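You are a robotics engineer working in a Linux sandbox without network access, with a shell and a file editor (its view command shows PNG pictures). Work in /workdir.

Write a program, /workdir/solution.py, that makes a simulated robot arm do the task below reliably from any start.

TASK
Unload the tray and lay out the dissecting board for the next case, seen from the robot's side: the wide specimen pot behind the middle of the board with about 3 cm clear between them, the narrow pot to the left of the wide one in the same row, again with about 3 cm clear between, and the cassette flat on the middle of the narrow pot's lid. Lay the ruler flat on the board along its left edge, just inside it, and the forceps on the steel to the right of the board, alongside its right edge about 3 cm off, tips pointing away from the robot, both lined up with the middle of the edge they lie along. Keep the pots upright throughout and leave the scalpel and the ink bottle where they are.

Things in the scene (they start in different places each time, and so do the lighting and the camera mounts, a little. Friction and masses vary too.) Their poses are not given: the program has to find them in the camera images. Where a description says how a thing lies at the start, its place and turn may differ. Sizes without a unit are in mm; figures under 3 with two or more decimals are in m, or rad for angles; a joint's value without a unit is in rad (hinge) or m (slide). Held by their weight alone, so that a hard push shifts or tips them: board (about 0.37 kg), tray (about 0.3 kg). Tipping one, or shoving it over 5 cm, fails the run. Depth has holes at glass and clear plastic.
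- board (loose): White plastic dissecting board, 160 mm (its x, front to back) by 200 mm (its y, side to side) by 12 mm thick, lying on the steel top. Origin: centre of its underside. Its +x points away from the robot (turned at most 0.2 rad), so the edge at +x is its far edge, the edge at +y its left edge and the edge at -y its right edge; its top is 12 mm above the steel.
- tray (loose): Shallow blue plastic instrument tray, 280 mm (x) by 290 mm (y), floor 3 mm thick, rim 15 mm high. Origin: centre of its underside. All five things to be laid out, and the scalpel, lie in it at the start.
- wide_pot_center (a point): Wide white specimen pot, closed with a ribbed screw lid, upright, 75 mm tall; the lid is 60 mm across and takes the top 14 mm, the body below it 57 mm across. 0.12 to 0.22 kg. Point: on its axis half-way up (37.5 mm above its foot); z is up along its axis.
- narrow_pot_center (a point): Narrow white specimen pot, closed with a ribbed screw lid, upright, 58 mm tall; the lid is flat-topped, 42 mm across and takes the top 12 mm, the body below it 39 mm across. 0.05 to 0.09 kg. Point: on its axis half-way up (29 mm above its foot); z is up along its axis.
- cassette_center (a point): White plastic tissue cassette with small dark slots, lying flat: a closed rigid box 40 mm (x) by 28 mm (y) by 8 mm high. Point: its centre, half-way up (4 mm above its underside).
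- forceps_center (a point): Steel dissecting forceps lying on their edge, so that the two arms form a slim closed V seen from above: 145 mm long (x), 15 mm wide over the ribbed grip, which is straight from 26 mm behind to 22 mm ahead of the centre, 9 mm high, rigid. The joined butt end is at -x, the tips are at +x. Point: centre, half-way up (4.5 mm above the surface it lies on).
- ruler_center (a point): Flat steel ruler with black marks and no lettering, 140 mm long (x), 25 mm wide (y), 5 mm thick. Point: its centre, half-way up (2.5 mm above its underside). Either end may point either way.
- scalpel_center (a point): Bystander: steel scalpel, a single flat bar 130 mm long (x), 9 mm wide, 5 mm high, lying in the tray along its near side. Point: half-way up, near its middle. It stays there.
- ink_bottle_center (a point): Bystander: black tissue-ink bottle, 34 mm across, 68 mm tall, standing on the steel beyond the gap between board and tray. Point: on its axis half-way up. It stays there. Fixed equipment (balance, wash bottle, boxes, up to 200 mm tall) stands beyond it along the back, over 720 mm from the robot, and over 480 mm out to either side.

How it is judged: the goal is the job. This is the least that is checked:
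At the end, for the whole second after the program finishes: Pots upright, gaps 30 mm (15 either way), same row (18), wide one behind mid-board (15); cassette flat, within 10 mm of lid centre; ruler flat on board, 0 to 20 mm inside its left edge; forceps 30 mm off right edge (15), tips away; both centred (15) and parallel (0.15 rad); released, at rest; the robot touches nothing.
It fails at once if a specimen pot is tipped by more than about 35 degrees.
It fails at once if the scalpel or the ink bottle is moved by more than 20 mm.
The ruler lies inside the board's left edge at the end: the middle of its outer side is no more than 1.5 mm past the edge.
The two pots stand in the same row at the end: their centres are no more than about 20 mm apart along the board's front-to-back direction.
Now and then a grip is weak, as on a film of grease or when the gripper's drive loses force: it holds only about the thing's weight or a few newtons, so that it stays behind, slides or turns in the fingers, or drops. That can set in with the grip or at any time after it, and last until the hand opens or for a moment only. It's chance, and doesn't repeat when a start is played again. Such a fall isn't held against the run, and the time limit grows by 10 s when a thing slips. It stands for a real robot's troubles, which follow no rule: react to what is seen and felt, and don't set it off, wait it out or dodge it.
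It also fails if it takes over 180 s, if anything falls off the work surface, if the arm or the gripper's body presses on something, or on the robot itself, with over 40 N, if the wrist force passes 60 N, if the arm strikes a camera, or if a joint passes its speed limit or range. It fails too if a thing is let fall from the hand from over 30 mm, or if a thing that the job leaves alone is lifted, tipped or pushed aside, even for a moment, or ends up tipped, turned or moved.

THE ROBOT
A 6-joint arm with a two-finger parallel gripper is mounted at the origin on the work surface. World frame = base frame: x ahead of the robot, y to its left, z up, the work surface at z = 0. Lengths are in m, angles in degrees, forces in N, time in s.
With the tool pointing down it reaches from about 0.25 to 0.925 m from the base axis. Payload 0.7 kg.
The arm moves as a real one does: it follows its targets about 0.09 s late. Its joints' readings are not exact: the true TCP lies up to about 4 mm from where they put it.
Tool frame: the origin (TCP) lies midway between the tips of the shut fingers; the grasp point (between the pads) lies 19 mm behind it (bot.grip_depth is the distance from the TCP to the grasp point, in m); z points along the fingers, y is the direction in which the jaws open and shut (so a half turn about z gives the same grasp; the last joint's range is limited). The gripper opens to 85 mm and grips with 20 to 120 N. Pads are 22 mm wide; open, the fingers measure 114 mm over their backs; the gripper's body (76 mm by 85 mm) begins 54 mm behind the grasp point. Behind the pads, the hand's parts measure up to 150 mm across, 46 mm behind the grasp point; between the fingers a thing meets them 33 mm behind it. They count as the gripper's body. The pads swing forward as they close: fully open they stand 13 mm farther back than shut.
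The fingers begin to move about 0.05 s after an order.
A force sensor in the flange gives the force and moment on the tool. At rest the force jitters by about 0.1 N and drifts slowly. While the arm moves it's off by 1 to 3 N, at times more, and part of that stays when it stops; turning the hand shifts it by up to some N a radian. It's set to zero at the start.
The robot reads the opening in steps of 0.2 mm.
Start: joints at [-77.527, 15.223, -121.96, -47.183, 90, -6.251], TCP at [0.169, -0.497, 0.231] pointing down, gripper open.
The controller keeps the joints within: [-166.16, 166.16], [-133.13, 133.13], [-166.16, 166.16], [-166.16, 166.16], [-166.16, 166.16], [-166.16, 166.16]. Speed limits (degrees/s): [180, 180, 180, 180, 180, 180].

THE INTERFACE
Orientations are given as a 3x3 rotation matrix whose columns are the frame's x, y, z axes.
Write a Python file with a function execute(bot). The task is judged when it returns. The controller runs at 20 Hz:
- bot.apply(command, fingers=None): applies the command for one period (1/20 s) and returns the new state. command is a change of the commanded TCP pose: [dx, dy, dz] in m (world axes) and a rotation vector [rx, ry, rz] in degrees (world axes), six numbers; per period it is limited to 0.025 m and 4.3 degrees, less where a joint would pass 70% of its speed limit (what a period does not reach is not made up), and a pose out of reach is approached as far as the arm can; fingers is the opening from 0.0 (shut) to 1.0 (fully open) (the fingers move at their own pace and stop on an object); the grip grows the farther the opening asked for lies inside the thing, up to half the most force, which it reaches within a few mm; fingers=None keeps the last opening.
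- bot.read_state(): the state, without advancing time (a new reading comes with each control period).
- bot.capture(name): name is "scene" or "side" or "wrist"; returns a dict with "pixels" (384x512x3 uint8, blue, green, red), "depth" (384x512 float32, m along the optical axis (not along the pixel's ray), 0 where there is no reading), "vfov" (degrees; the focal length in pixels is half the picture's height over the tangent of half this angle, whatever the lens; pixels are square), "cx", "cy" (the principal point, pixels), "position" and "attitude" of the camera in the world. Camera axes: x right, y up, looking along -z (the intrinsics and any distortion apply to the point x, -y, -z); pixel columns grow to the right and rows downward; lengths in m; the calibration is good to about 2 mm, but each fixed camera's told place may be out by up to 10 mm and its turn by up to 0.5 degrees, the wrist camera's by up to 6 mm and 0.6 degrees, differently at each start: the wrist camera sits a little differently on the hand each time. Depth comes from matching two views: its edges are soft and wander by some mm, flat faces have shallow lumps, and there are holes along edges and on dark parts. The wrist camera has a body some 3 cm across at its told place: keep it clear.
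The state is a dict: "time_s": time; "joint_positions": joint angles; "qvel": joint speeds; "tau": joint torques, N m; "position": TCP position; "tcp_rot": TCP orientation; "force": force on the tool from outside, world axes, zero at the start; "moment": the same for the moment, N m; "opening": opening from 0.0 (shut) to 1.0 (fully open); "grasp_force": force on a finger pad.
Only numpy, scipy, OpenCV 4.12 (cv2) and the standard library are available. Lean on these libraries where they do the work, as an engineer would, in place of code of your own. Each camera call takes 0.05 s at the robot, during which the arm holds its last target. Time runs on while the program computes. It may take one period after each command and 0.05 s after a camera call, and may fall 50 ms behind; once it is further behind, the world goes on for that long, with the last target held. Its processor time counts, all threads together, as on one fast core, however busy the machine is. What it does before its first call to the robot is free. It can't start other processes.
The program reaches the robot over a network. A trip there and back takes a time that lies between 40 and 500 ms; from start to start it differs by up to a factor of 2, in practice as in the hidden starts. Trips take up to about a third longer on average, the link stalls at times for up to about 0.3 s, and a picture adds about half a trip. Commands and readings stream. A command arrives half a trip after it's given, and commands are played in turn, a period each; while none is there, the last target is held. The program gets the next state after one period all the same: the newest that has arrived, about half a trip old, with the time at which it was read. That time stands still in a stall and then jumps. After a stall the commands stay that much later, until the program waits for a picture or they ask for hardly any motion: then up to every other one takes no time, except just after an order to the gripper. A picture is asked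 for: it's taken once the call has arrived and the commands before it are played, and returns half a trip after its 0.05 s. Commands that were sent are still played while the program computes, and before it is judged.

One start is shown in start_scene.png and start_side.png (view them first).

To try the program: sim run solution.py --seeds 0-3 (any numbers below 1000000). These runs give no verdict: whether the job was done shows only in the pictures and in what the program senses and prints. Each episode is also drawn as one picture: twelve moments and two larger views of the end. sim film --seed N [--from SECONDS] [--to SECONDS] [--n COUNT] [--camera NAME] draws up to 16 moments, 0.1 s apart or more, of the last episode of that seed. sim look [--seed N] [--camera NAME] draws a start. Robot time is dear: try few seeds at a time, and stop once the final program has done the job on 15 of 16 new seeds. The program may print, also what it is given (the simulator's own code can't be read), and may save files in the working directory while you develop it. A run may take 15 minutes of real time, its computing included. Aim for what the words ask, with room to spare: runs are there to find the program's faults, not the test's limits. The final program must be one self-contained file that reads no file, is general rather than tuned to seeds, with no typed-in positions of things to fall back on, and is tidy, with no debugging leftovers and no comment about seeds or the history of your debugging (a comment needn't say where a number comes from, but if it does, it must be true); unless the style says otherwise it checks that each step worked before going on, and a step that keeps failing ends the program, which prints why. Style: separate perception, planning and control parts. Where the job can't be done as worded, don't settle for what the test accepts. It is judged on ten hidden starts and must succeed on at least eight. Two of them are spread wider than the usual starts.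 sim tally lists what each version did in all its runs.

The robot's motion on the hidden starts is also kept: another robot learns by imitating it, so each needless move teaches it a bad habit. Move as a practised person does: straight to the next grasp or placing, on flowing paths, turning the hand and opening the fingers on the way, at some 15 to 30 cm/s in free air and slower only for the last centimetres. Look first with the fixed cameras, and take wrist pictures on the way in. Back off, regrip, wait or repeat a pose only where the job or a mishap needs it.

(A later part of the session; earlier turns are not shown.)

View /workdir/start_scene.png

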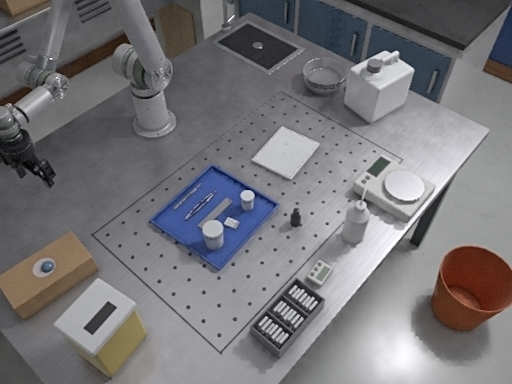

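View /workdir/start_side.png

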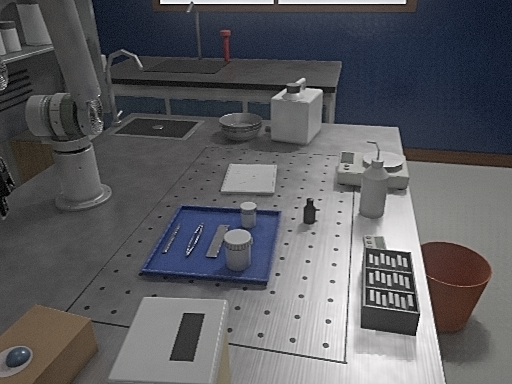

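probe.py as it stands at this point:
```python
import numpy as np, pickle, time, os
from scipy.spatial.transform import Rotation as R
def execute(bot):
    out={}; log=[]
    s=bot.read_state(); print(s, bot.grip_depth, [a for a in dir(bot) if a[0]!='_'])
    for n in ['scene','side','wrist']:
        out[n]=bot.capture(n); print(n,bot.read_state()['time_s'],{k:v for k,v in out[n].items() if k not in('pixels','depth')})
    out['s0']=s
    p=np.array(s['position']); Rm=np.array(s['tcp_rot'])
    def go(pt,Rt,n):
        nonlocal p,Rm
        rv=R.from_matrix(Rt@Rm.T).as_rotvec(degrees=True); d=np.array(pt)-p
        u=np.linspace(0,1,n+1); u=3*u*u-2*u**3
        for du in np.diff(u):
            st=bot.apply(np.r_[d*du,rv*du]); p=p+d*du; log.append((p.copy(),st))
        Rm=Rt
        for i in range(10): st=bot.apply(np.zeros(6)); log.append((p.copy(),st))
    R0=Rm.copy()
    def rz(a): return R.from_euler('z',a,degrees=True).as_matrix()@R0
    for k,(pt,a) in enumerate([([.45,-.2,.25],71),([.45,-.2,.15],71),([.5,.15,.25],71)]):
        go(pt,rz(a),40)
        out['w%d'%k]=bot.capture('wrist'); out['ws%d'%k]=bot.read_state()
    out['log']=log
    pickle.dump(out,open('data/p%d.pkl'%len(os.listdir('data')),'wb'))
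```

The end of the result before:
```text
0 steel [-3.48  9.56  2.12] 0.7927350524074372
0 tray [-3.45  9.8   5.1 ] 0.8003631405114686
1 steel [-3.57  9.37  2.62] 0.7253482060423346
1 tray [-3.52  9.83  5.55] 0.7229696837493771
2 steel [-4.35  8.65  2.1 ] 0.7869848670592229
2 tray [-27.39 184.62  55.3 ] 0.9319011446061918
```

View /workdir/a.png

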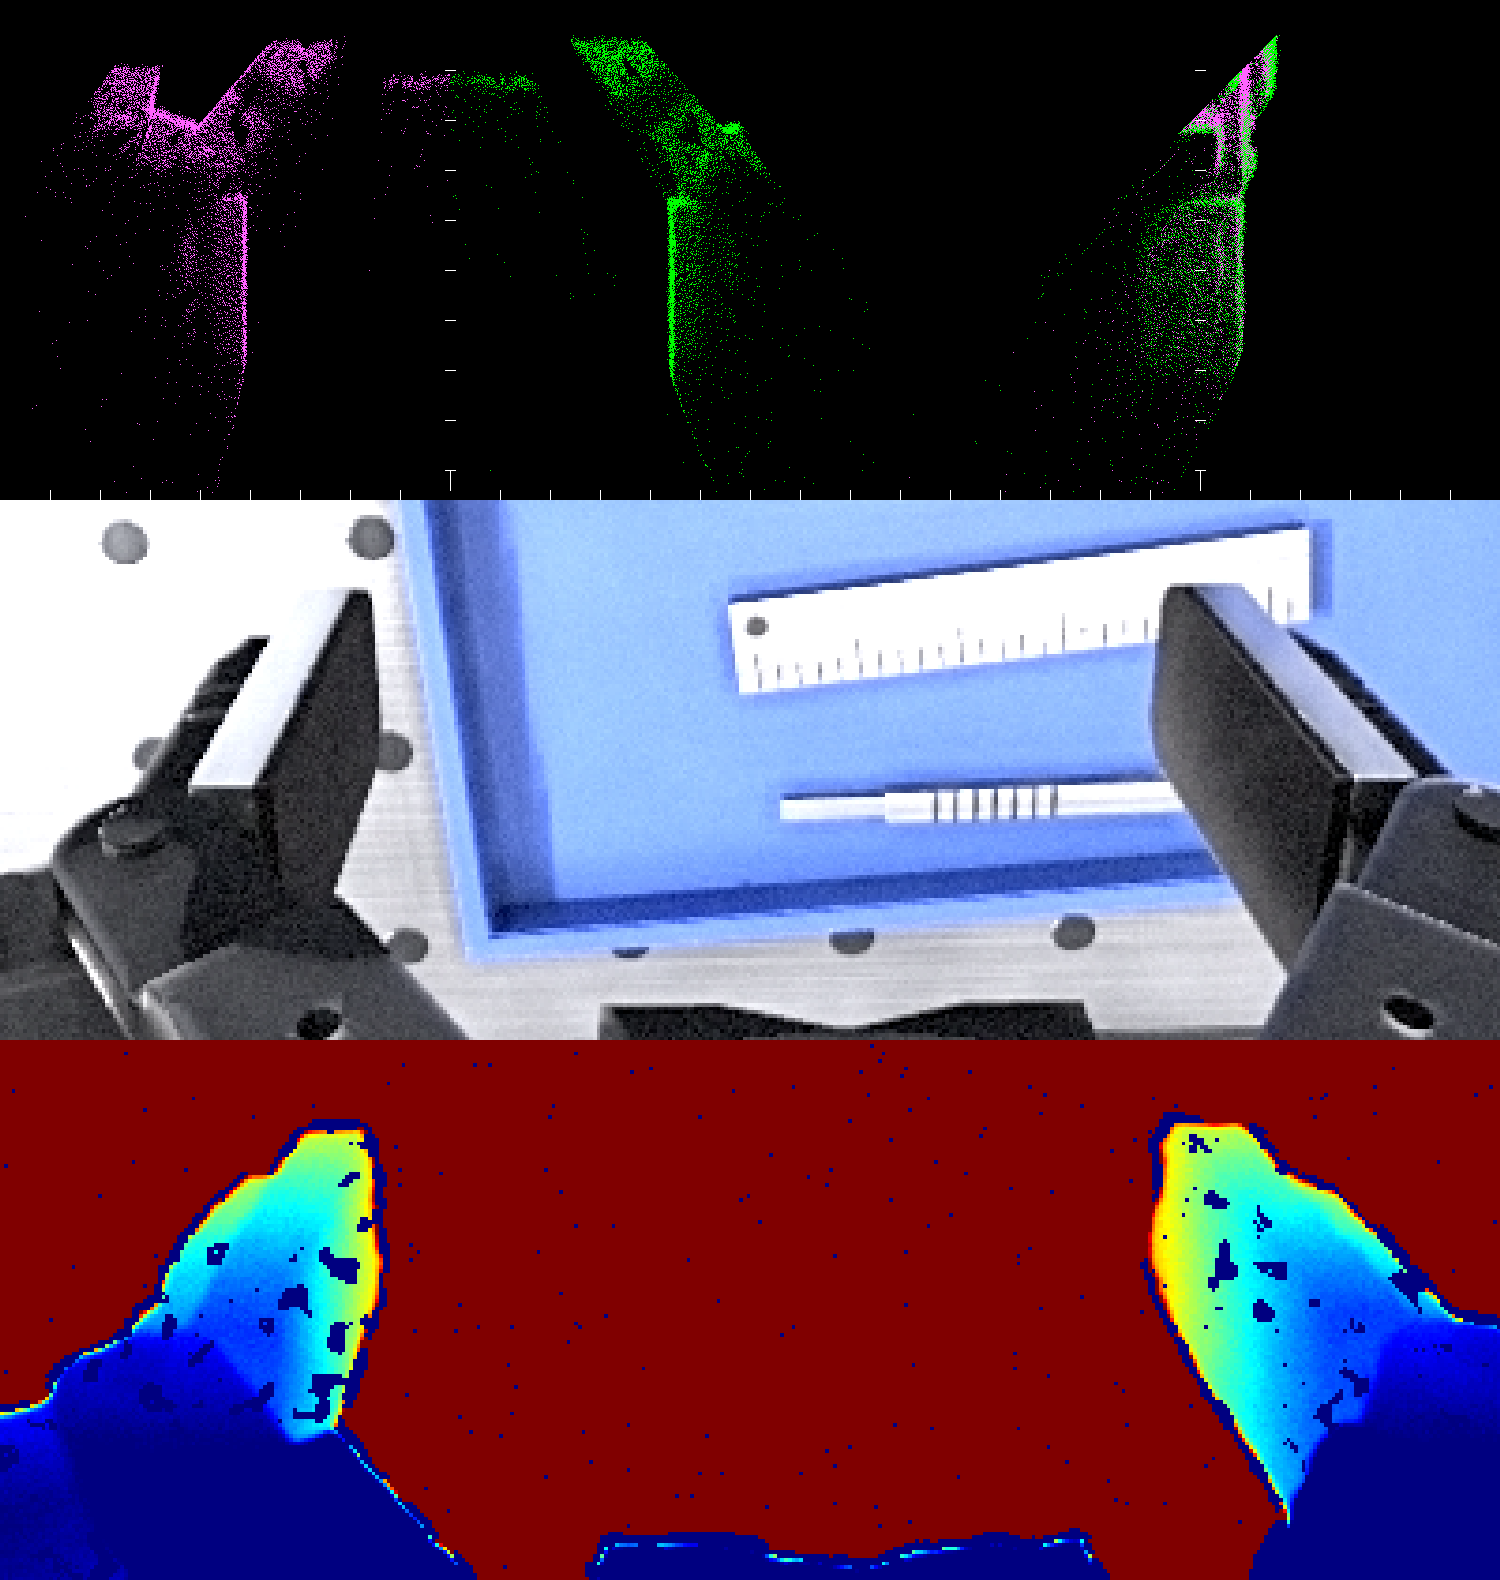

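```bash
cd /workdir; cat > probe.py <<'E'
import numpy as np, pickle, time, os, cv2
from scipy.spatial.transform import Rotation as R
def cloud(c):
    H,W=c['depth'].shape; f=H/2/np.tan(np.radians(c['vfov']/2))
    v,u=np.mgrid[:H,:W]; d=c['depth']
    return np.stack([(u-c['cx'])/f*d,-(v-c['cy'])/f*d,-d],-1)@c['attitude'].T+c['position']
def execute(bot):
    out={}; log=[]
    s=bot.read_state()
    for n in ['scene','side','wrist']:
        out[n]=bot.capture(n)
    out['s0']=s
    c=out['scene'];P=cloud(c);px=c['pixels'].astype(int)
    m=(px[...,0]-px[...,2]>35)&(abs(P[...,2])<.04)&(abs(P[...,1])<.55)&(P[...,0]>.2)&(P[...,0]<.8)
    t=np.median(P[m],0); print(t)
    p=np.array(s['position']); Rm=np.array(s['tcp_rot'])
    def go(pt,Rt,n,f=None):
        nonlocal p,Rm
        rv=R.from_matrix(Rt@Rm.T).as_rotvec(degrees=True); d=np.array(pt)-p
        u=np.linspace(0,1,n+1); u=3*u*u-2*u**3
        for du in np.diff(u):
            st=bot.apply(np.r_[d*du,rv*du],f); p=p+d*du; log.append((p.copy(),st))
        Rm=Rt
        for i in range(5): st=bot.apply(np.zeros(6)); log.append((p.copy(),st))
    def rz(a): return R.from_euler('z',a,degrees=True).as_matrix()@np.diag([1.,-1,-1])
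    for k,(pt,a,f) in enumerate([([t[0]-.03,t[1],.22],0,1),([t[0],t[1],.12],-90,1),([t[0],t[1],.12],90,.45),([.47,-np.sign(t[1])*.17,.2],0,.3),([.275,0,.025],0,.3)]):
        go(pt,rz(a),45,f)
        out['w%d'%k]=bot.capture('wrist'); out['ws%d'%k]=bot.read_state()
    f0=bot.read_state()['force'][2]; tl=[]
    for i in range(120):
        dz=-.002 if p[2]>.008 else -.0002
        st=bot.apply([0,0,dz,0,0,0]); p[2]+=dz; tl.append((p[2],st['position'][2],st['force'][2]-f0,st['opening']))
        if st['force'][2]-f0>6: break
    for i in range(6):
        st=bot.apply(np.zeros(6)); tl.append((p[2],st['position'][2],st['force'][2]-f0,st['opening']))
    print(np.round(np.array(tl[-16:])*[1000,1000,1,85],2))
    out['log']=log; out['touch']=tl
    pickle.dump(out,open('data/q%d.pkl'%int(abs(t[1])*1e4),'wb'))
E
sim run probe.py --seeds 3-5; ls data
```

```text
seed 3: ran (18.52 s)
  peaks (forces smoothed over 0.04 s; joint_speed as a share of its limit): {'wrist_N': 21.35, 'joint_speed': 0.6}
  printed:
    [0.36665443 0.28226957 0.0019996 ]
    [[-1.6   2.8   0.67 25.6 ]
     [-1.8   2.6   0.82 25.6 ]
     [-2.    2.4   0.59 25.6 ]
     [-2.2   2.2   0.2  25.6 ]
     [-2.4   2.   -0.22 25.6 ]
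     [-2.6   1.8   0.37 25.6 ]
     [-2.8   1.6   0.51 25.6 ]
     [-3.    1.41  0.68 25.6 ]
     [-3.2   1.33  3.23 25.6 ]
     [-3.4   1.28  6.83 25.6 ]
     [-3.4   1.23 10.74 25.6 ]
     [-3.4   1.19 14.68 25.6 ]
     [-3.4   1.16 17.92 25.6 ]
     [-3.4   1.15 18.77 25.6 ]
     [-3.4   1.15 18.42 25.6 ]
     [-3.4   1.15 18.63 25.6 ]]
seed 4: ran (18.24 s)
  peaks (forces smoothed over 0.04 s; joint_speed as a share of its limit): {'wrist_N': 19.12, 'joint_speed': 0.56}
  printed:
    [ 0.55097779 -0.12894334  0.01338519]
    [[-1.000e+00  2.910e+00 -9.000e-02  2.560e+01]
     [-1.200e+00  2.710e+00  4.600e-01  2.560e+01]
     [-1.400e+00  2.510e+00  3.300e-01  2.560e+01]
     [-1.600e+00  2.310e+00 -3.200e-01  2.560e+01]
     [-1.800e+00  2.110e+00 -2.000e-02  2.560e+01]
     [-2.000e+00  1.910e+00  1.400e-01  2.560e+01]
     [-2.200e+00  1.710e+00  5.900e-01  2.560e+01]
     [-2.400e+00  1.510e+00  9.700e-01  2.560e+01]
     [-2.600e+00  1.390e+00  3.430e+00  2.560e+01]
     [-2.800e+00  1.340e+00  6.440e+00  2.560e+01]
     [-2.800e+00  1.290e+00  1.008e+01  2.560e+01]
     [-2.800e+00  1.250e+00  1.390e+01  2.560e+01]
     [-2.800e+00  1.220e+00  1.627e+01  2.560e+01]
     [-2.800e+00  1.220e+00  1.712e+01  2.560e+01]
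     [-2.800e+00  1.220e+00  1.704e+01  2.560e+01]
     [-2.800e+00  1.220e+00  1.707e+01  2.560e+01]]
seed 5: ran (18.47 s)
  peaks (forces smoothed over 0.04 s; joint_speed as a share of its limit): {'wrist_N': 21.26, 'joint_speed': 0.62}
  printed:
    [0.3489416  0.28866117 0.00104384]
    [[-1.6   2.8   0.18 25.6 ]
     [-1.8   2.6   0.2  25.6 ]
     [-2.    2.4   0.23 25.6 ]
     [-2.2   2.2   0.45 25.6 ]
     [-2.4   2.    0.58 25.6 ]
     [-2.6   1.8   0.23 25.6 ]
     [-2.8   1.6   1.27 25.6 ]
     [-3.    1.41  1.28 25.6 ]
     [-3.2   1.33  4.44 25.6 ]
     [-3.4   1.28  8.62 25.6 ]
     [-3.4   1.23 11.94 25.6 ]
     [-3.4   1.19 15.47 25.6 ]
     [-3.4   1.16 18.65 25.6 ]
     [-3.4   1.15 19.58 25.6 ]
     [-3.4   1.15 19.63 25.6 ]
     [-3.4   1.15 19.76 25.6 ]]
seed 3 drawn, picture: /workdir/pics/film_4_3.png
seed 4 drawn, picture: /workdir/pics/film_4_4.png
seed 5 drawn, picture: /workdir/pics/film_4_5.png
3 run
p0.pkl
q1289.pkl
q2822.pkl
q2886.pkl
```

```bash
cd /workdir; cat > v.py <<'E'
import pickle,cv2,numpy as np,glob
np.set_printoptions(precision=2,suppress=True,linewidth=200)
def cloud(c):
    H,W=c['depth'].shape; f=H/2/np.tan(np.radians(c['vfov']/2))
    v,u=np.mgrid[:H,:W]; d=c['depth']
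    return np.stack([(u-c['cx'])/f*d,-(v-c['cy'])/f*d,-d],-1)@c['attitude'].T+c['position']
def mode(x,bw=.4):
    h,e=np.histogram(x,np.arange(x.min()-2,x.max()+2,.1)); h=cv2.GaussianBlur(h.astype('f4')[None],(0,0),bw*10)[0]; return e[h.argmax()]+.05
rows=[]
for fn in sorted(glob.glob('data/[pq]*.pkl')):
  o=pickle.load(open(fn,'rb')); print(fn)
  row=[]
  for k in range(-1,5):
    if k>=0 and 'w%d'%k not in o: continue
    c=o['w%d'%k] if k>=0 else o['wrist']; s=o['ws%d'%k] if k>=0 else o['s0']; P=cloud(c); d=c['depth']
    if k>=0: row.append(c['pixels'])
    T=(P-s['position'])@s['tcp_rot']*1000
    w=s['opening']*85; ret=13*(56.93-np.sqrt(57.15**2-(w/2-5)**2))/13.8
    r=[]
    N=np.cross(np.gradient(cv2.blur(T,(3,3)),axis=0),np.gradient(cv2.blur(T,(3,3)),axis=1)); N/=np.linalg.norm(N,axis=2,keepdims=True)+1e-9; N=abs(N)
    for sg in(-1,1):
        m=(d>0)&(abs(T[...,0])<20)&(abs(sg*T[...,1]-w/2-3)<12)&(T[...,2]<-ret-8)&(T[...,2]>-ret-45)
        try: r+= [mode(T[m&(N[...,0]>.8)][:,0]),mode(T[m&(N[...,1]>.8)][:,1])-sg*w/2,mode(T[m&(N[...,2]>.7)][:,2])+ret]
        except: r+=[0,0,0]
    blue=(c['pixels'][...,0].astype(int)-c['pixels'][...,2])>40
    Z=P[...,2]-.003*blue
    g=(d>0)&(abs(Z)<.012)
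    for it in range(6):
        A=np.c_[P[g][:,:2]-s['position'][:2],np.ones(g.sum())]; ww=np.linalg.lstsq(A,Z[g],rcond=None)[0]
        rr=Z-(P[...,:2]-s['position'][:2])@ww[:2]-ww[2]; g=(d>0)&(abs(rr)<.002)
    print(k,'%.1f'%w,np.array(r),'plane(tool)',(s['tcp_rot'][:2,:2].T@ww[:2])*1000,'%.2f'%(ww[2]*1000),s['position'], s['tcp_rot'].T@(c['position']-s['position'])*1000)
  if len(row)==5: rows.append(np.hstack(row[:4]))
cv2.imwrite('a.png',np.vstack(rows))
E
python3 v.py
```

View /workdir/a.png

```text
data/p0.pkl
-1 85.0 [  8.11   1.4  -40.89   8.19   1.74 -40.51] plane(tool) [-4.02 -9.19] 2.15 [ 0.17 -0.5   0.23] [  72.1    -8.89 -143.83]
0 85.0 [  8.12   1.41 -40.86   8.09   1.75 -40.47] plane(tool) [-3.54 -9.61] 2.11 [ 0.45 -0.2   0.25] [  72.06   -8.92 -143.85]
1 85.0 [  8.09   1.45 -41.33   8.18   1.85 -40.46] plane(tool) [-3.58 -9.75] 2.56 [ 0.45 -0.2   0.15] [  72.11   -8.89 -143.83]
2 85.0 [  8.06   1.39 -41.17   8.14   1.83 -40.52] plane(tool) [-4.4  -8.61] 2.10 [0.5  0.15 0.25] [  72.07   -8.89 -143.82]
data/q1289.pkl
-1 85.0 [ 12.26  -0.26 -34.92  12.91  -0.31 -34.64] plane(tool) [-5.09 -2.96] -2.98 [ 0.17 -0.5   0.23] [  72.11   -8.88 -143.84]
0 85.0 [ 12.19  -0.53 -35.02  12.92  -0.44 -34.41] plane(tool) [-4.84 -3.23] -2.96 [ 0.52 -0.13  0.22] [  71.98   -8.93 -143.87]
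1 85.0 [ 12.09  -0.32 -34.84  13.18  -0.31 -34.65] plane(tool) [-5.05 -0.5 ] -2.98 [ 0.55 -0.13  0.12] [  72.17   -8.85 -143.77]
2 38.3 [ 12.25  -0.68 -44.01  12.65  -0.34 -34.39] plane(tool) [-3.17 -3.37] -2.97 [ 0.55 -0.13  0.12] [  72.09   -8.86 -143.82]
3 25.6 [ 12.5   -0.65 -34.11  12.55  -0.08 -33.69] plane(tool) [-5.55 -1.5 ] -2.93 [0.47 0.17 0.2 ] [  71.94   -8.78 -143.12]
4 25.6 [ 12.7   -0.95 -43.69  12.84  -0.5  -34.5 ] plane(tool) [-5.79 -2.32] -1.50 [0.32 0.   0.03] [  72.09   -8.93 -143.83]
data/q2822.pkl
-1 85.0 [ 11.85  -0.2  -42.07  11.71  -0.21 -41.58] plane(tool) [-4.9  -5.38] 3.88 [ 0.17 -0.5   0.23] [  72.1    -8.89 -143.84]
0 85.0 [ 11.61  -0.11 -42.14  11.56   0.06 -41.72] plane(tool) [-5.29 -4.14] 3.94 [0.33 0.27 0.22] [  71.86   -8.76 -143.93]
1 85.0 [ 11.26  -0.24 -41.85  11.39  -0.09 -41.61] plane(tool) [-3.38 -2.2 ] 4.22 [0.36 0.27 0.12] [  71.62   -8.88 -143.93]
2 38.3 [ 11.68  -0.33 -41.57  11.6    0.1  -41.44] plane(tool) [-4.35 -5.76] 4.23 [0.36 0.27 0.12] [  72.1    -8.85 -143.82]
3 25.6 [ 11.54  -0.71 -41.15  11.52  -0.21 -41.47] plane(tool) [-5.06 -5.03] 3.97 [ 0.47 -0.18  0.2 ] [  71.99   -8.89 -143.76]
4 25.6 [ 11.81  -0.53 -41.42  11.63  -0.05 -41.41] plane(tool) [-5.45 -4.71] 5.51 [ 0.32 -0.02  0.03] [  72.13   -8.83 -143.82]
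data/q2886.pkl
-1 85.0 [ 15.25   0.5  -35.82  14.65   1.61 -35.72] plane(tool) [-1.62  0.15] -4.50 [ 0.17 -0.5   0.23] [  72.1    -8.88 -143.84]
0 85.0 [ 15.09   0.77 -36.    14.55   1.72 -35.94] plane(tool) [-2.17  1.42] -4.34 [0.32 0.28 0.22] [  71.86   -8.74 -143.94]
1 85.0 [ 14.8    0.66 -35.78  14.15   1.63 -36.24] plane(tool) [-0.16  3.27] -3.16 [0.35 0.28 0.12] [  71.63   -8.87 -143.93]
2 38.3 [ 15.01   0.94 -35.24  14.68   1.28 -35.63] plane(tool) [-1.17 -0.23] -3.14 [0.35 0.28 0.12] [  72.1    -8.85 -143.83]
3 25.6 [ 14.96   0.35 -36.09  14.57   1.29 -35.24] plane(tool) [-1.84  0.33] -4.16 [ 0.47 -0.18  0.2 ] [  72.     -8.89 -143.73]
4 25.6 [ 14.99   0.65 -35.83  14.78   1.21 -35.32] plane(tool) [-2.16  0.93] -1.15 [ 0.32 -0.02  0.03] [  72.12   -8.84 -143.83]
```

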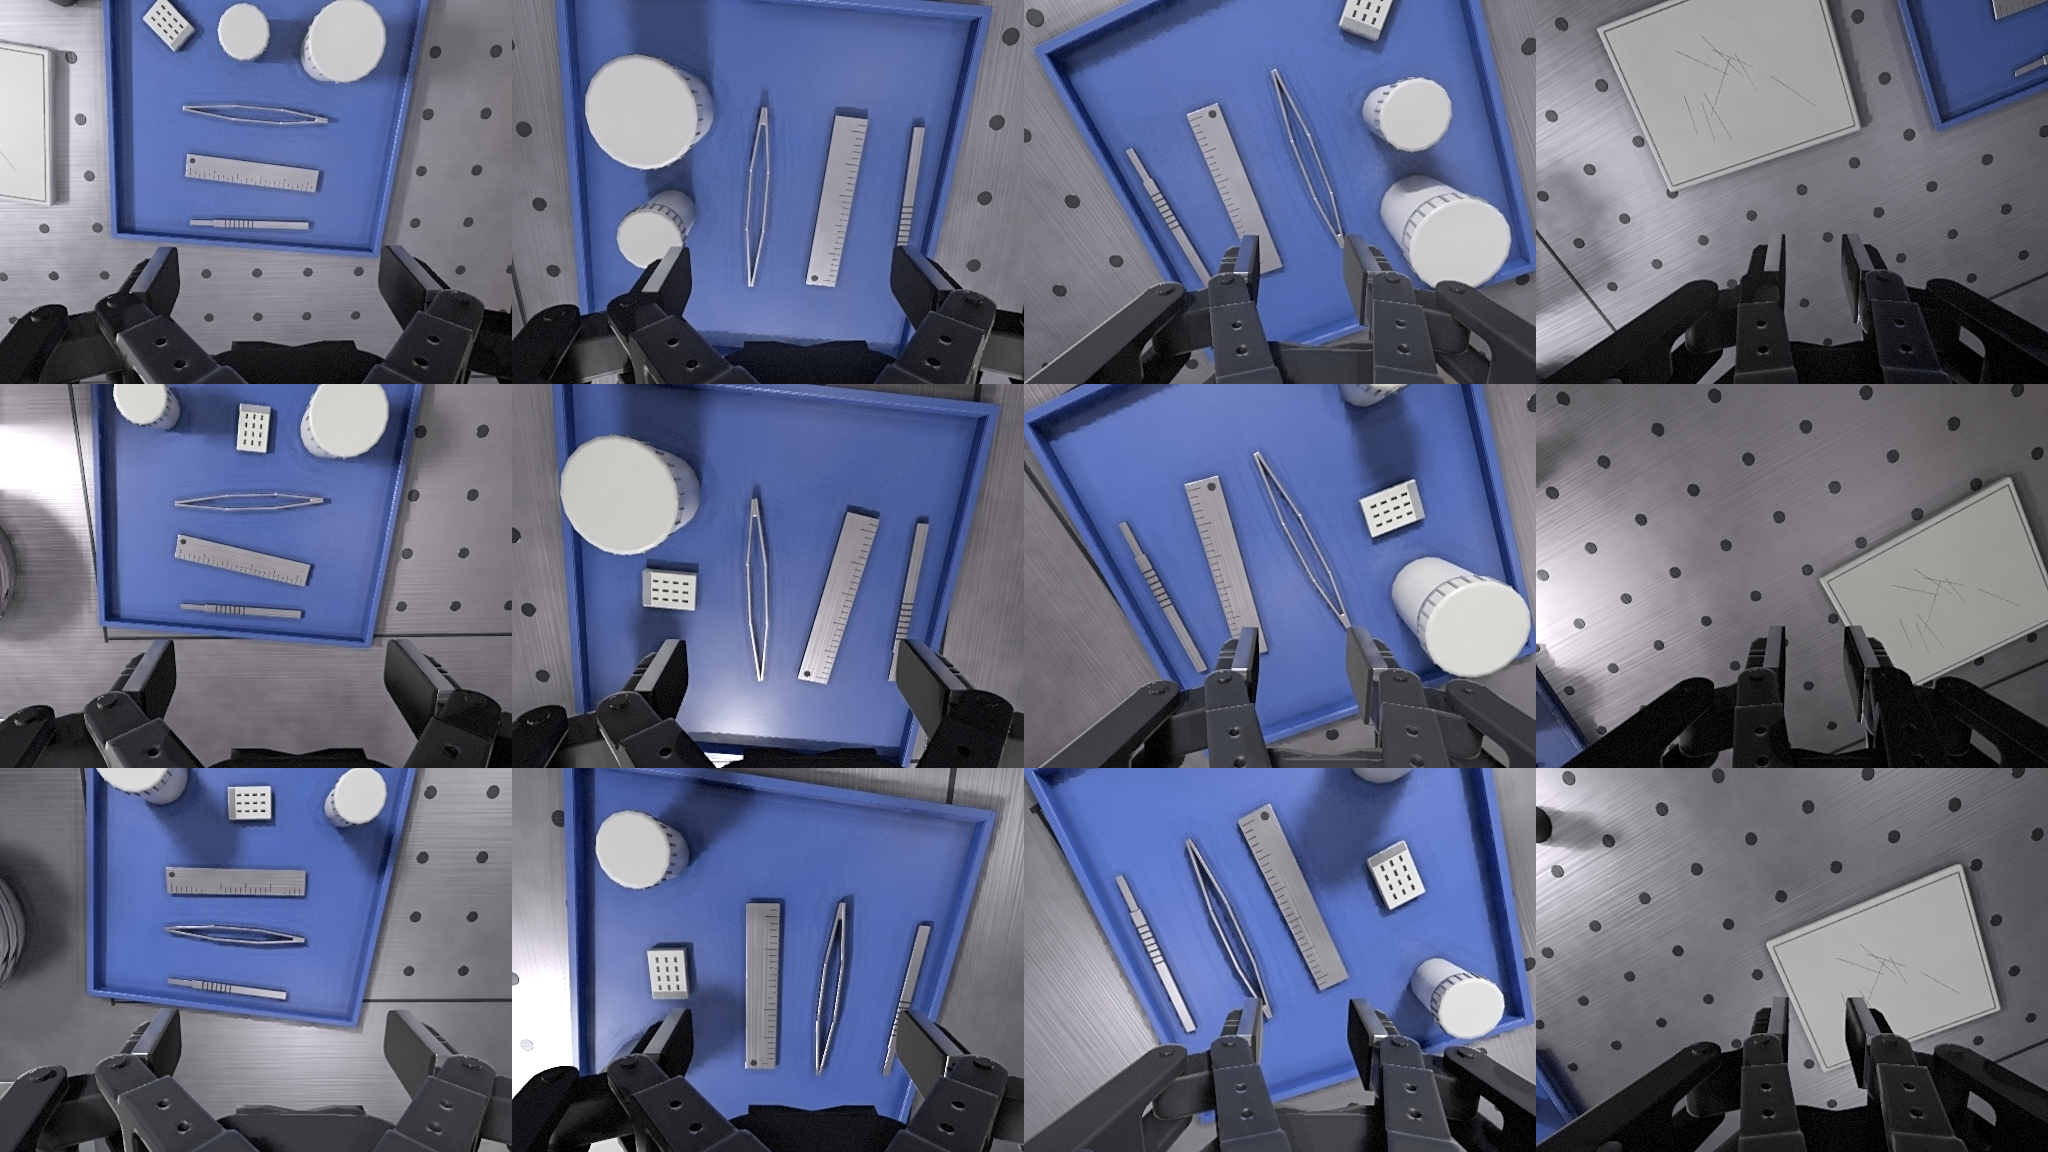

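```bash
cd /workdir; cat > v.py <<'E'
import pickle,cv2,numpy as np,glob
np.set_printoptions(precision=3,suppress=True,linewidth=200)
o=pickle.load(open('data/q1289.pkl','rb'))
for p,s in o['log'][::5]: print(s['time_s'],p,s['position'],s['joint_positions'].round(1),s['force'].round(1),round(s['opening']*85,1))
for p,s in o['log'][98:125]: print(s['time_s'],round(s['opening']*85,1))
def cloud(c):
    H,W=c['depth'].shape; f=H/2/np.tan(np.radians(c['vfov']/2))
    v,u=np.mgrid[:H,:W]; d=c['depth']
    return np.stack([(u-c['cx'])/f*d,-(v-c['cy'])/f*d,-d],-1)@c['attitude'].T+c['position']
rows=[]
for fn in sorted(glob.glob('data/[pq]*.pkl')):
  o=pickle.load(open(fn,'rb')); row=[]
  for n in ['scene','side']:
    c=o[n];P=cloud(c); g=(c['depth']>0)&(abs(P[...,2])<.04)&(P[...,0]>.2)&(P[...,0]<.75)&(abs(P[...,1])<.48); g0=g
    for t in(.015,.01,.008,.008):
        w=np.linalg.lstsq(np.c_[P[g][:,:2],np.ones(g.sum())],P[g][:,2],rcond=None)[0]; r=P[...,2]-P[...,:2]@w[:2]-w[2]; g=g0&(abs(r)<t)
    X,Y=np.mgrid[.9:.15:-.003,.6:-.6:-.003]
    Q=(np.stack([X,Y,X*w[0]+Y*w[1]+w[2]+.01],-1)-c['position'])@c['attitude']; f=192/np.tan(np.radians(c['vfov']/2))
    u=(c['cx']+f*Q[...,0]/-Q[...,2]).astype('f4'); v=(c['cy']-f*Q[...,1]/-Q[...,2]).astype('f4')
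    row.append(cv2.remap(c['pixels'],u,v,cv2.INTER_LINEAR))
    h=cv2.remap(r.astype('f4'),u,v,cv2.INTER_LINEAR)
    row.append(cv2.applyColorMap(np.clip((h+.01)/.03*255,0,255).astype('u1'),cv2.COLORMAP_JET))
  rows.append(np.hstack(row))
cv2.imwrite('a.png',np.vstack(rows))
E
python3 v.py
```

View /workdir/a.png

```text
0.4667 [ 0.169 -0.496  0.231] [ 0.168 -0.497  0.231] [ -77.5   15.3 -122.   -47.2   90.    -6.3] [0.2 0.2 0. ] 85.0
0.7167 [ 0.186 -0.479  0.23 ] [ 0.172 -0.494  0.231] [ -77.1   15.  -122.3  -47.3   90.    -6.6] [-1.  -0.2 -0.1] 85.0
0.9667 [ 0.221 -0.442  0.229] [ 0.198 -0.467  0.23 ] [ -73.5   13.5 -124.8  -48.2   90.    -8.2] [ 0.4 -0.5 -1.3] 85.0
1.2167 [ 0.27  -0.39   0.228] [ 0.24  -0.423  0.229] [ -67.2   11.5 -127.9  -49.4   90.   -10.3] [ 1.3 -1.7 -0.3] 85.0
1.4667 [ 0.327 -0.331  0.226] [ 0.293 -0.368  0.228] [ -58.5   10.  -130.4  -50.4   90.   -12.3] [ 2.  -0.4 -2.5] 85.0
1.7167 [ 0.386 -0.27   0.224] [ 0.35  -0.307  0.227] [ -48.3    9.7 -131.2  -51.    90.   -13.8] [ 1.4 -3.2 -0.1] 85.0
1.9667 [ 0.44  -0.214  0.222] [ 0.406 -0.245  0.226] [ -38.1   10.7 -130.2  -51.1   90.   -15.3] [ 3.6 -1.   0.3] 85.0
2.2167 [ 0.484 -0.167  0.221] [ 0.457 -0.193  0.225] [ -29.5   13.  -127.2  -50.6   90.   -17. ] [3.1 0.  0.5] 85.0
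2.4667 [ 0.513 -0.137  0.22 ] [ 0.496 -0.152  0.223] [ -23.4   15.4 -123.9  -49.7   90.   -18.7] [ 4.4 -2.   0.3] 85.0
2.7167 [ 0.521 -0.129  0.22 ] [ 0.518 -0.131  0.222] [ -20.3   17.2 -121.5  -48.9   90.   -19.9] [ 4.  -0.4 -0.1] 85.0
3.125 [ 0.521 -0.129  0.22 ] [ 0.521 -0.129  0.221] [ -20.    17.5 -121.1  -48.7   90.   -20.1] [ 4.3 -1.1  0.6] 85.0
3.375 [ 0.522 -0.129  0.215] [ 0.521 -0.129  0.219] [ -20.    17.7 -121.1  -48.7   90.   -18.8] [ 5.2 -0.4  0.5] 85.0
3.625 [ 0.525 -0.129  0.205] [ 0.524 -0.13   0.213] [ -20.    18.7 -121.1  -49.9   90.   -12.4] [3.8 0.1 0.3] 85.0
3.875 [ 0.53  -0.129  0.191] [ 0.53  -0.131  0.203] [ -19.9   20.4 -121.2  -51.8   90.    -1.6] [ 2.8 -0.2 -0.8] 85.0
4.125 [ 0.534 -0.129  0.175] [ 0.534 -0.131  0.188] [ -19.7   22.5 -121.5  -54.2   90.    12. ] [ 3.7 -1.4 -0.7] 85.0
4.375 [ 0.539 -0.129  0.158] [ 0.539 -0.131  0.171] [ -19.5   24.9 -121.6  -56.8   90.    27. ] [ 1.3 -0.7 -0.1] 85.0
4.625 [ 0.544 -0.129  0.143] [ 0.544 -0.131  0.154] [ -19.4   27.3 -121.7  -59.2   90.    41.8] [ 1.5 -0.2 -0.4] 85.0
4.875 [ 0.548 -0.129  0.13 ] [ 0.548 -0.131  0.139] [ -19.2   29.5 -121.7  -61.3   90.    54.9] [1.8 2.1 1.5] 85.0
5.125 [ 0.55  -0.129  0.122] [ 0.55  -0.13   0.128] [ -19.1   31.1 -121.7  -62.8   90.    64.9] [ 0.3  1.7 -0.7] 85.0
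5.375 [ 0.551 -0.129  0.12 ] [ 0.551 -0.13   0.121] [ -19.    32.  -121.7  -63.7   90.    70.3] [-0.7  2.3  0.5] 85.0
5.775 [ 0.551 -0.129  0.12 ] [ 0.552 -0.13   0.121] [ -19.    32.1 -121.7  -63.9   89.9   71. ] [-0.3  1.5  0.4] 85.0
6.025 [ 0.551 -0.129  0.12 ] [ 0.551 -0.129  0.121] [ -19.    32.1 -121.8  -63.9   89.9   68.5] [ 0.4  1.2 -0.1] 61.3
6.275 [ 0.551 -0.129  0.12 ] [ 0.551 -0.129  0.121] [ -19.    32.1 -121.8  -64.    89.9   55.9] [-0.3 -0.3 -0.3] 38.3
6.525 [ 0.551 -0.129  0.12 ] [ 0.551 -0.129  0.121] [ -19.    32.1 -121.8  -64.    89.9   35.5] [2.2 0.  0.4] 38.3
6.775 [ 0.551 -0.129  0.12 ] [ 0.551 -0.129  0.121] [ -19.    32.1 -121.8  -64.    89.9   14. ] [ 1.7 -0.7 -1.2] 38.3
7.025 [ 0.551 -0.129  0.12 ] [ 0.551 -0.129  0.121] [ -19.    32.1 -121.8  -64.    89.9   -7.5] [ 3.8 -0.7  0.8] 38.3
7.275 [ 0.551 -0.129  0.12 ] [ 0.551 -0.129  0.121] [ -19.    32.1 -121.8  -64.    89.9  -29. ] [ 5.4 -0.8  1. ] 38.3
7.525 [ 0.551 -0.129  0.12 ] [ 0.551 -0.129  0.121] [ -19.    32.1 -121.8  -64.    89.9  -50.5] [ 6.8 -0.6  0.7] 38.3
7.775 [ 0.551 -0.129  0.12 ] [ 0.551 -0.129  0.121] [ -19.    32.1 -121.8  -64.    89.9  -69.9] [ 7.1 -0.6 -0. ] 38.3
8.025 [ 0.551 -0.129  0.12 ] [ 0.551 -0.129  0.121] [ -19.    32.1 -121.8  -64.    89.9  -80.5] [7.  1.8 0.6] 38.3
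8.425 [ 0.551 -0.129  0.12 ] [ 0.551 -0.129  0.121] [ -19.    32.1 -121.8  -64.    90.   -81.9] [7.  2.2 0.2] 38.3
8.675 [ 0.547 -0.114  0.124] [ 0.55  -0.126  0.119] [ -18.8   32.1 -122.1  -64.    90.1  -80.3] [ 7.8  0.6 -0.2] 25.6
8.925 [ 0.539 -0.084  0.132] [ 0.543 -0.105  0.124] [ -16.9   30.8 -123.6  -64.    90.1  -72. ] [7.  1.7 0.1] 25.6
9.175 [ 0.528 -0.042  0.143] [ 0.534 -0.07   0.134] [ -13.6   28.5 -125.7  -64.    90.1  -58.1] [5.6 0.6 1.1] 25.6
9.425 [0.515 0.006 0.156] [ 0.522 -0.025  0.146] [  -9.    25.7 -127.8  -63.3   90.1  -40.1] [ 6.8  1.  -0.2] 25.6
9.675 [0.501 0.055 0.169] [0.509 0.024 0.159] [  -3.7   22.9 -129.2  -61.9   90.1  -20. ] [ 6.  -1.9  1.5] 25.6
9.925 [0.489 0.101 0.182] [0.496 0.073 0.172] [   1.8   20.4 -129.8  -59.9   90.1    0.2] [ 5.5 -2.3  0.3] 25.6
10.175 [0.478 0.139 0.192] [0.482 0.116 0.182] [   6.9   18.5 -129.8  -57.8   90.1   18.2] [ 3.6 -1.7  0.7] 25.6
10.425 [0.472 0.163 0.198] [0.472 0.149 0.19 ] [  10.9   17.3 -129.3  -56.    90.1   32.1] [ 2.7 -1.  -1. ] 25.6
10.675 [0.47 0.17 0.2 ] [0.467 0.167 0.195] [  13.    16.8 -128.7  -54.9   90.1   39.5] [ 2.7 -1.2  0.5] 25.6
11.075 [0.47 0.17 0.2 ] [0.47  0.169 0.2  ] [  13.3   16.5 -128.3  -54.7   90.    40.4] [ 2.9 -1.   0. ] 25.6
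11.325 [0.461 0.162 0.191] [0.469 0.169 0.2  ] [  13.3   16.4 -128.6  -55.3   90.    40.4] [ 3.  -1.  -0.4] 25.6
11.575 [0.441 0.144 0.174] [0.454 0.158 0.188] [  12.4   16.4 -132.3  -59.1   90.    39.3] [ 3.2 -1.  -1.3] 25.6
11.825 [0.414 0.121 0.149] [0.431 0.137 0.169] [  10.4   17.1 -138.1  -65.7   90.    37.4] [ 2.8 -0.7  0.8] 25.6
12.075 [0.382 0.093 0.121] [0.403 0.112 0.143] [   7.7   19.7 -145.2  -75.5   90.    34.6] [ 3.6 -0.6  0.6] 25.6
12.325 [0.35  0.065 0.092] [0.371 0.084 0.114] [   4.1   25.3 -153.1  -89.1   90.    31. ] [2.9 0.8 2.4] 25.6
12.575 [0.32  0.039 0.065] [0.34  0.056 0.085] [  -0.2   36.1 -161.1 -108.    90.    26.7] [ 2.9 -0.5 -0.1] 25.6
12.825 [0.295 0.018 0.043] [0.32  0.032 0.059] [  -4.5   49.2 -166.  -125.    89.9   22.5] [ 3.  -0.6 -0.1] 25.6
13.075 [0.279 0.004 0.029] [0.321 0.014 0.042] [  -7.5   55.  -166.  -130.5   89.8   19.5] [ 3.7 -0.2  0.2] 25.6
13.325 [ 0.275 -0.     0.025] [0.32  0.004 0.031] [  -9.3   58.9 -166.  -133.8   89.7   17.7] [ 2.1 -0.2  1.2] 25.6
5.525 85.0
5.575 85.0
5.775 85.0
5.825 85.0
5.875 81.5
5.925 75.2
5.975 68.4
6.025 61.3
6.075 53.8
6.125 46.3
6.175 39.2
6.225 38.3
6.275 38.3
6.325 38.3
6.375 38.3
6.425 38.3
6.475 38.3
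6.525 38.3
6.575 38.3
6.625 38.3
6.675 38.3
6.725 38.3
6.775 38.3
6.825 38.3
6.875 38.3
6.925 38.3
6.975 38.3
```

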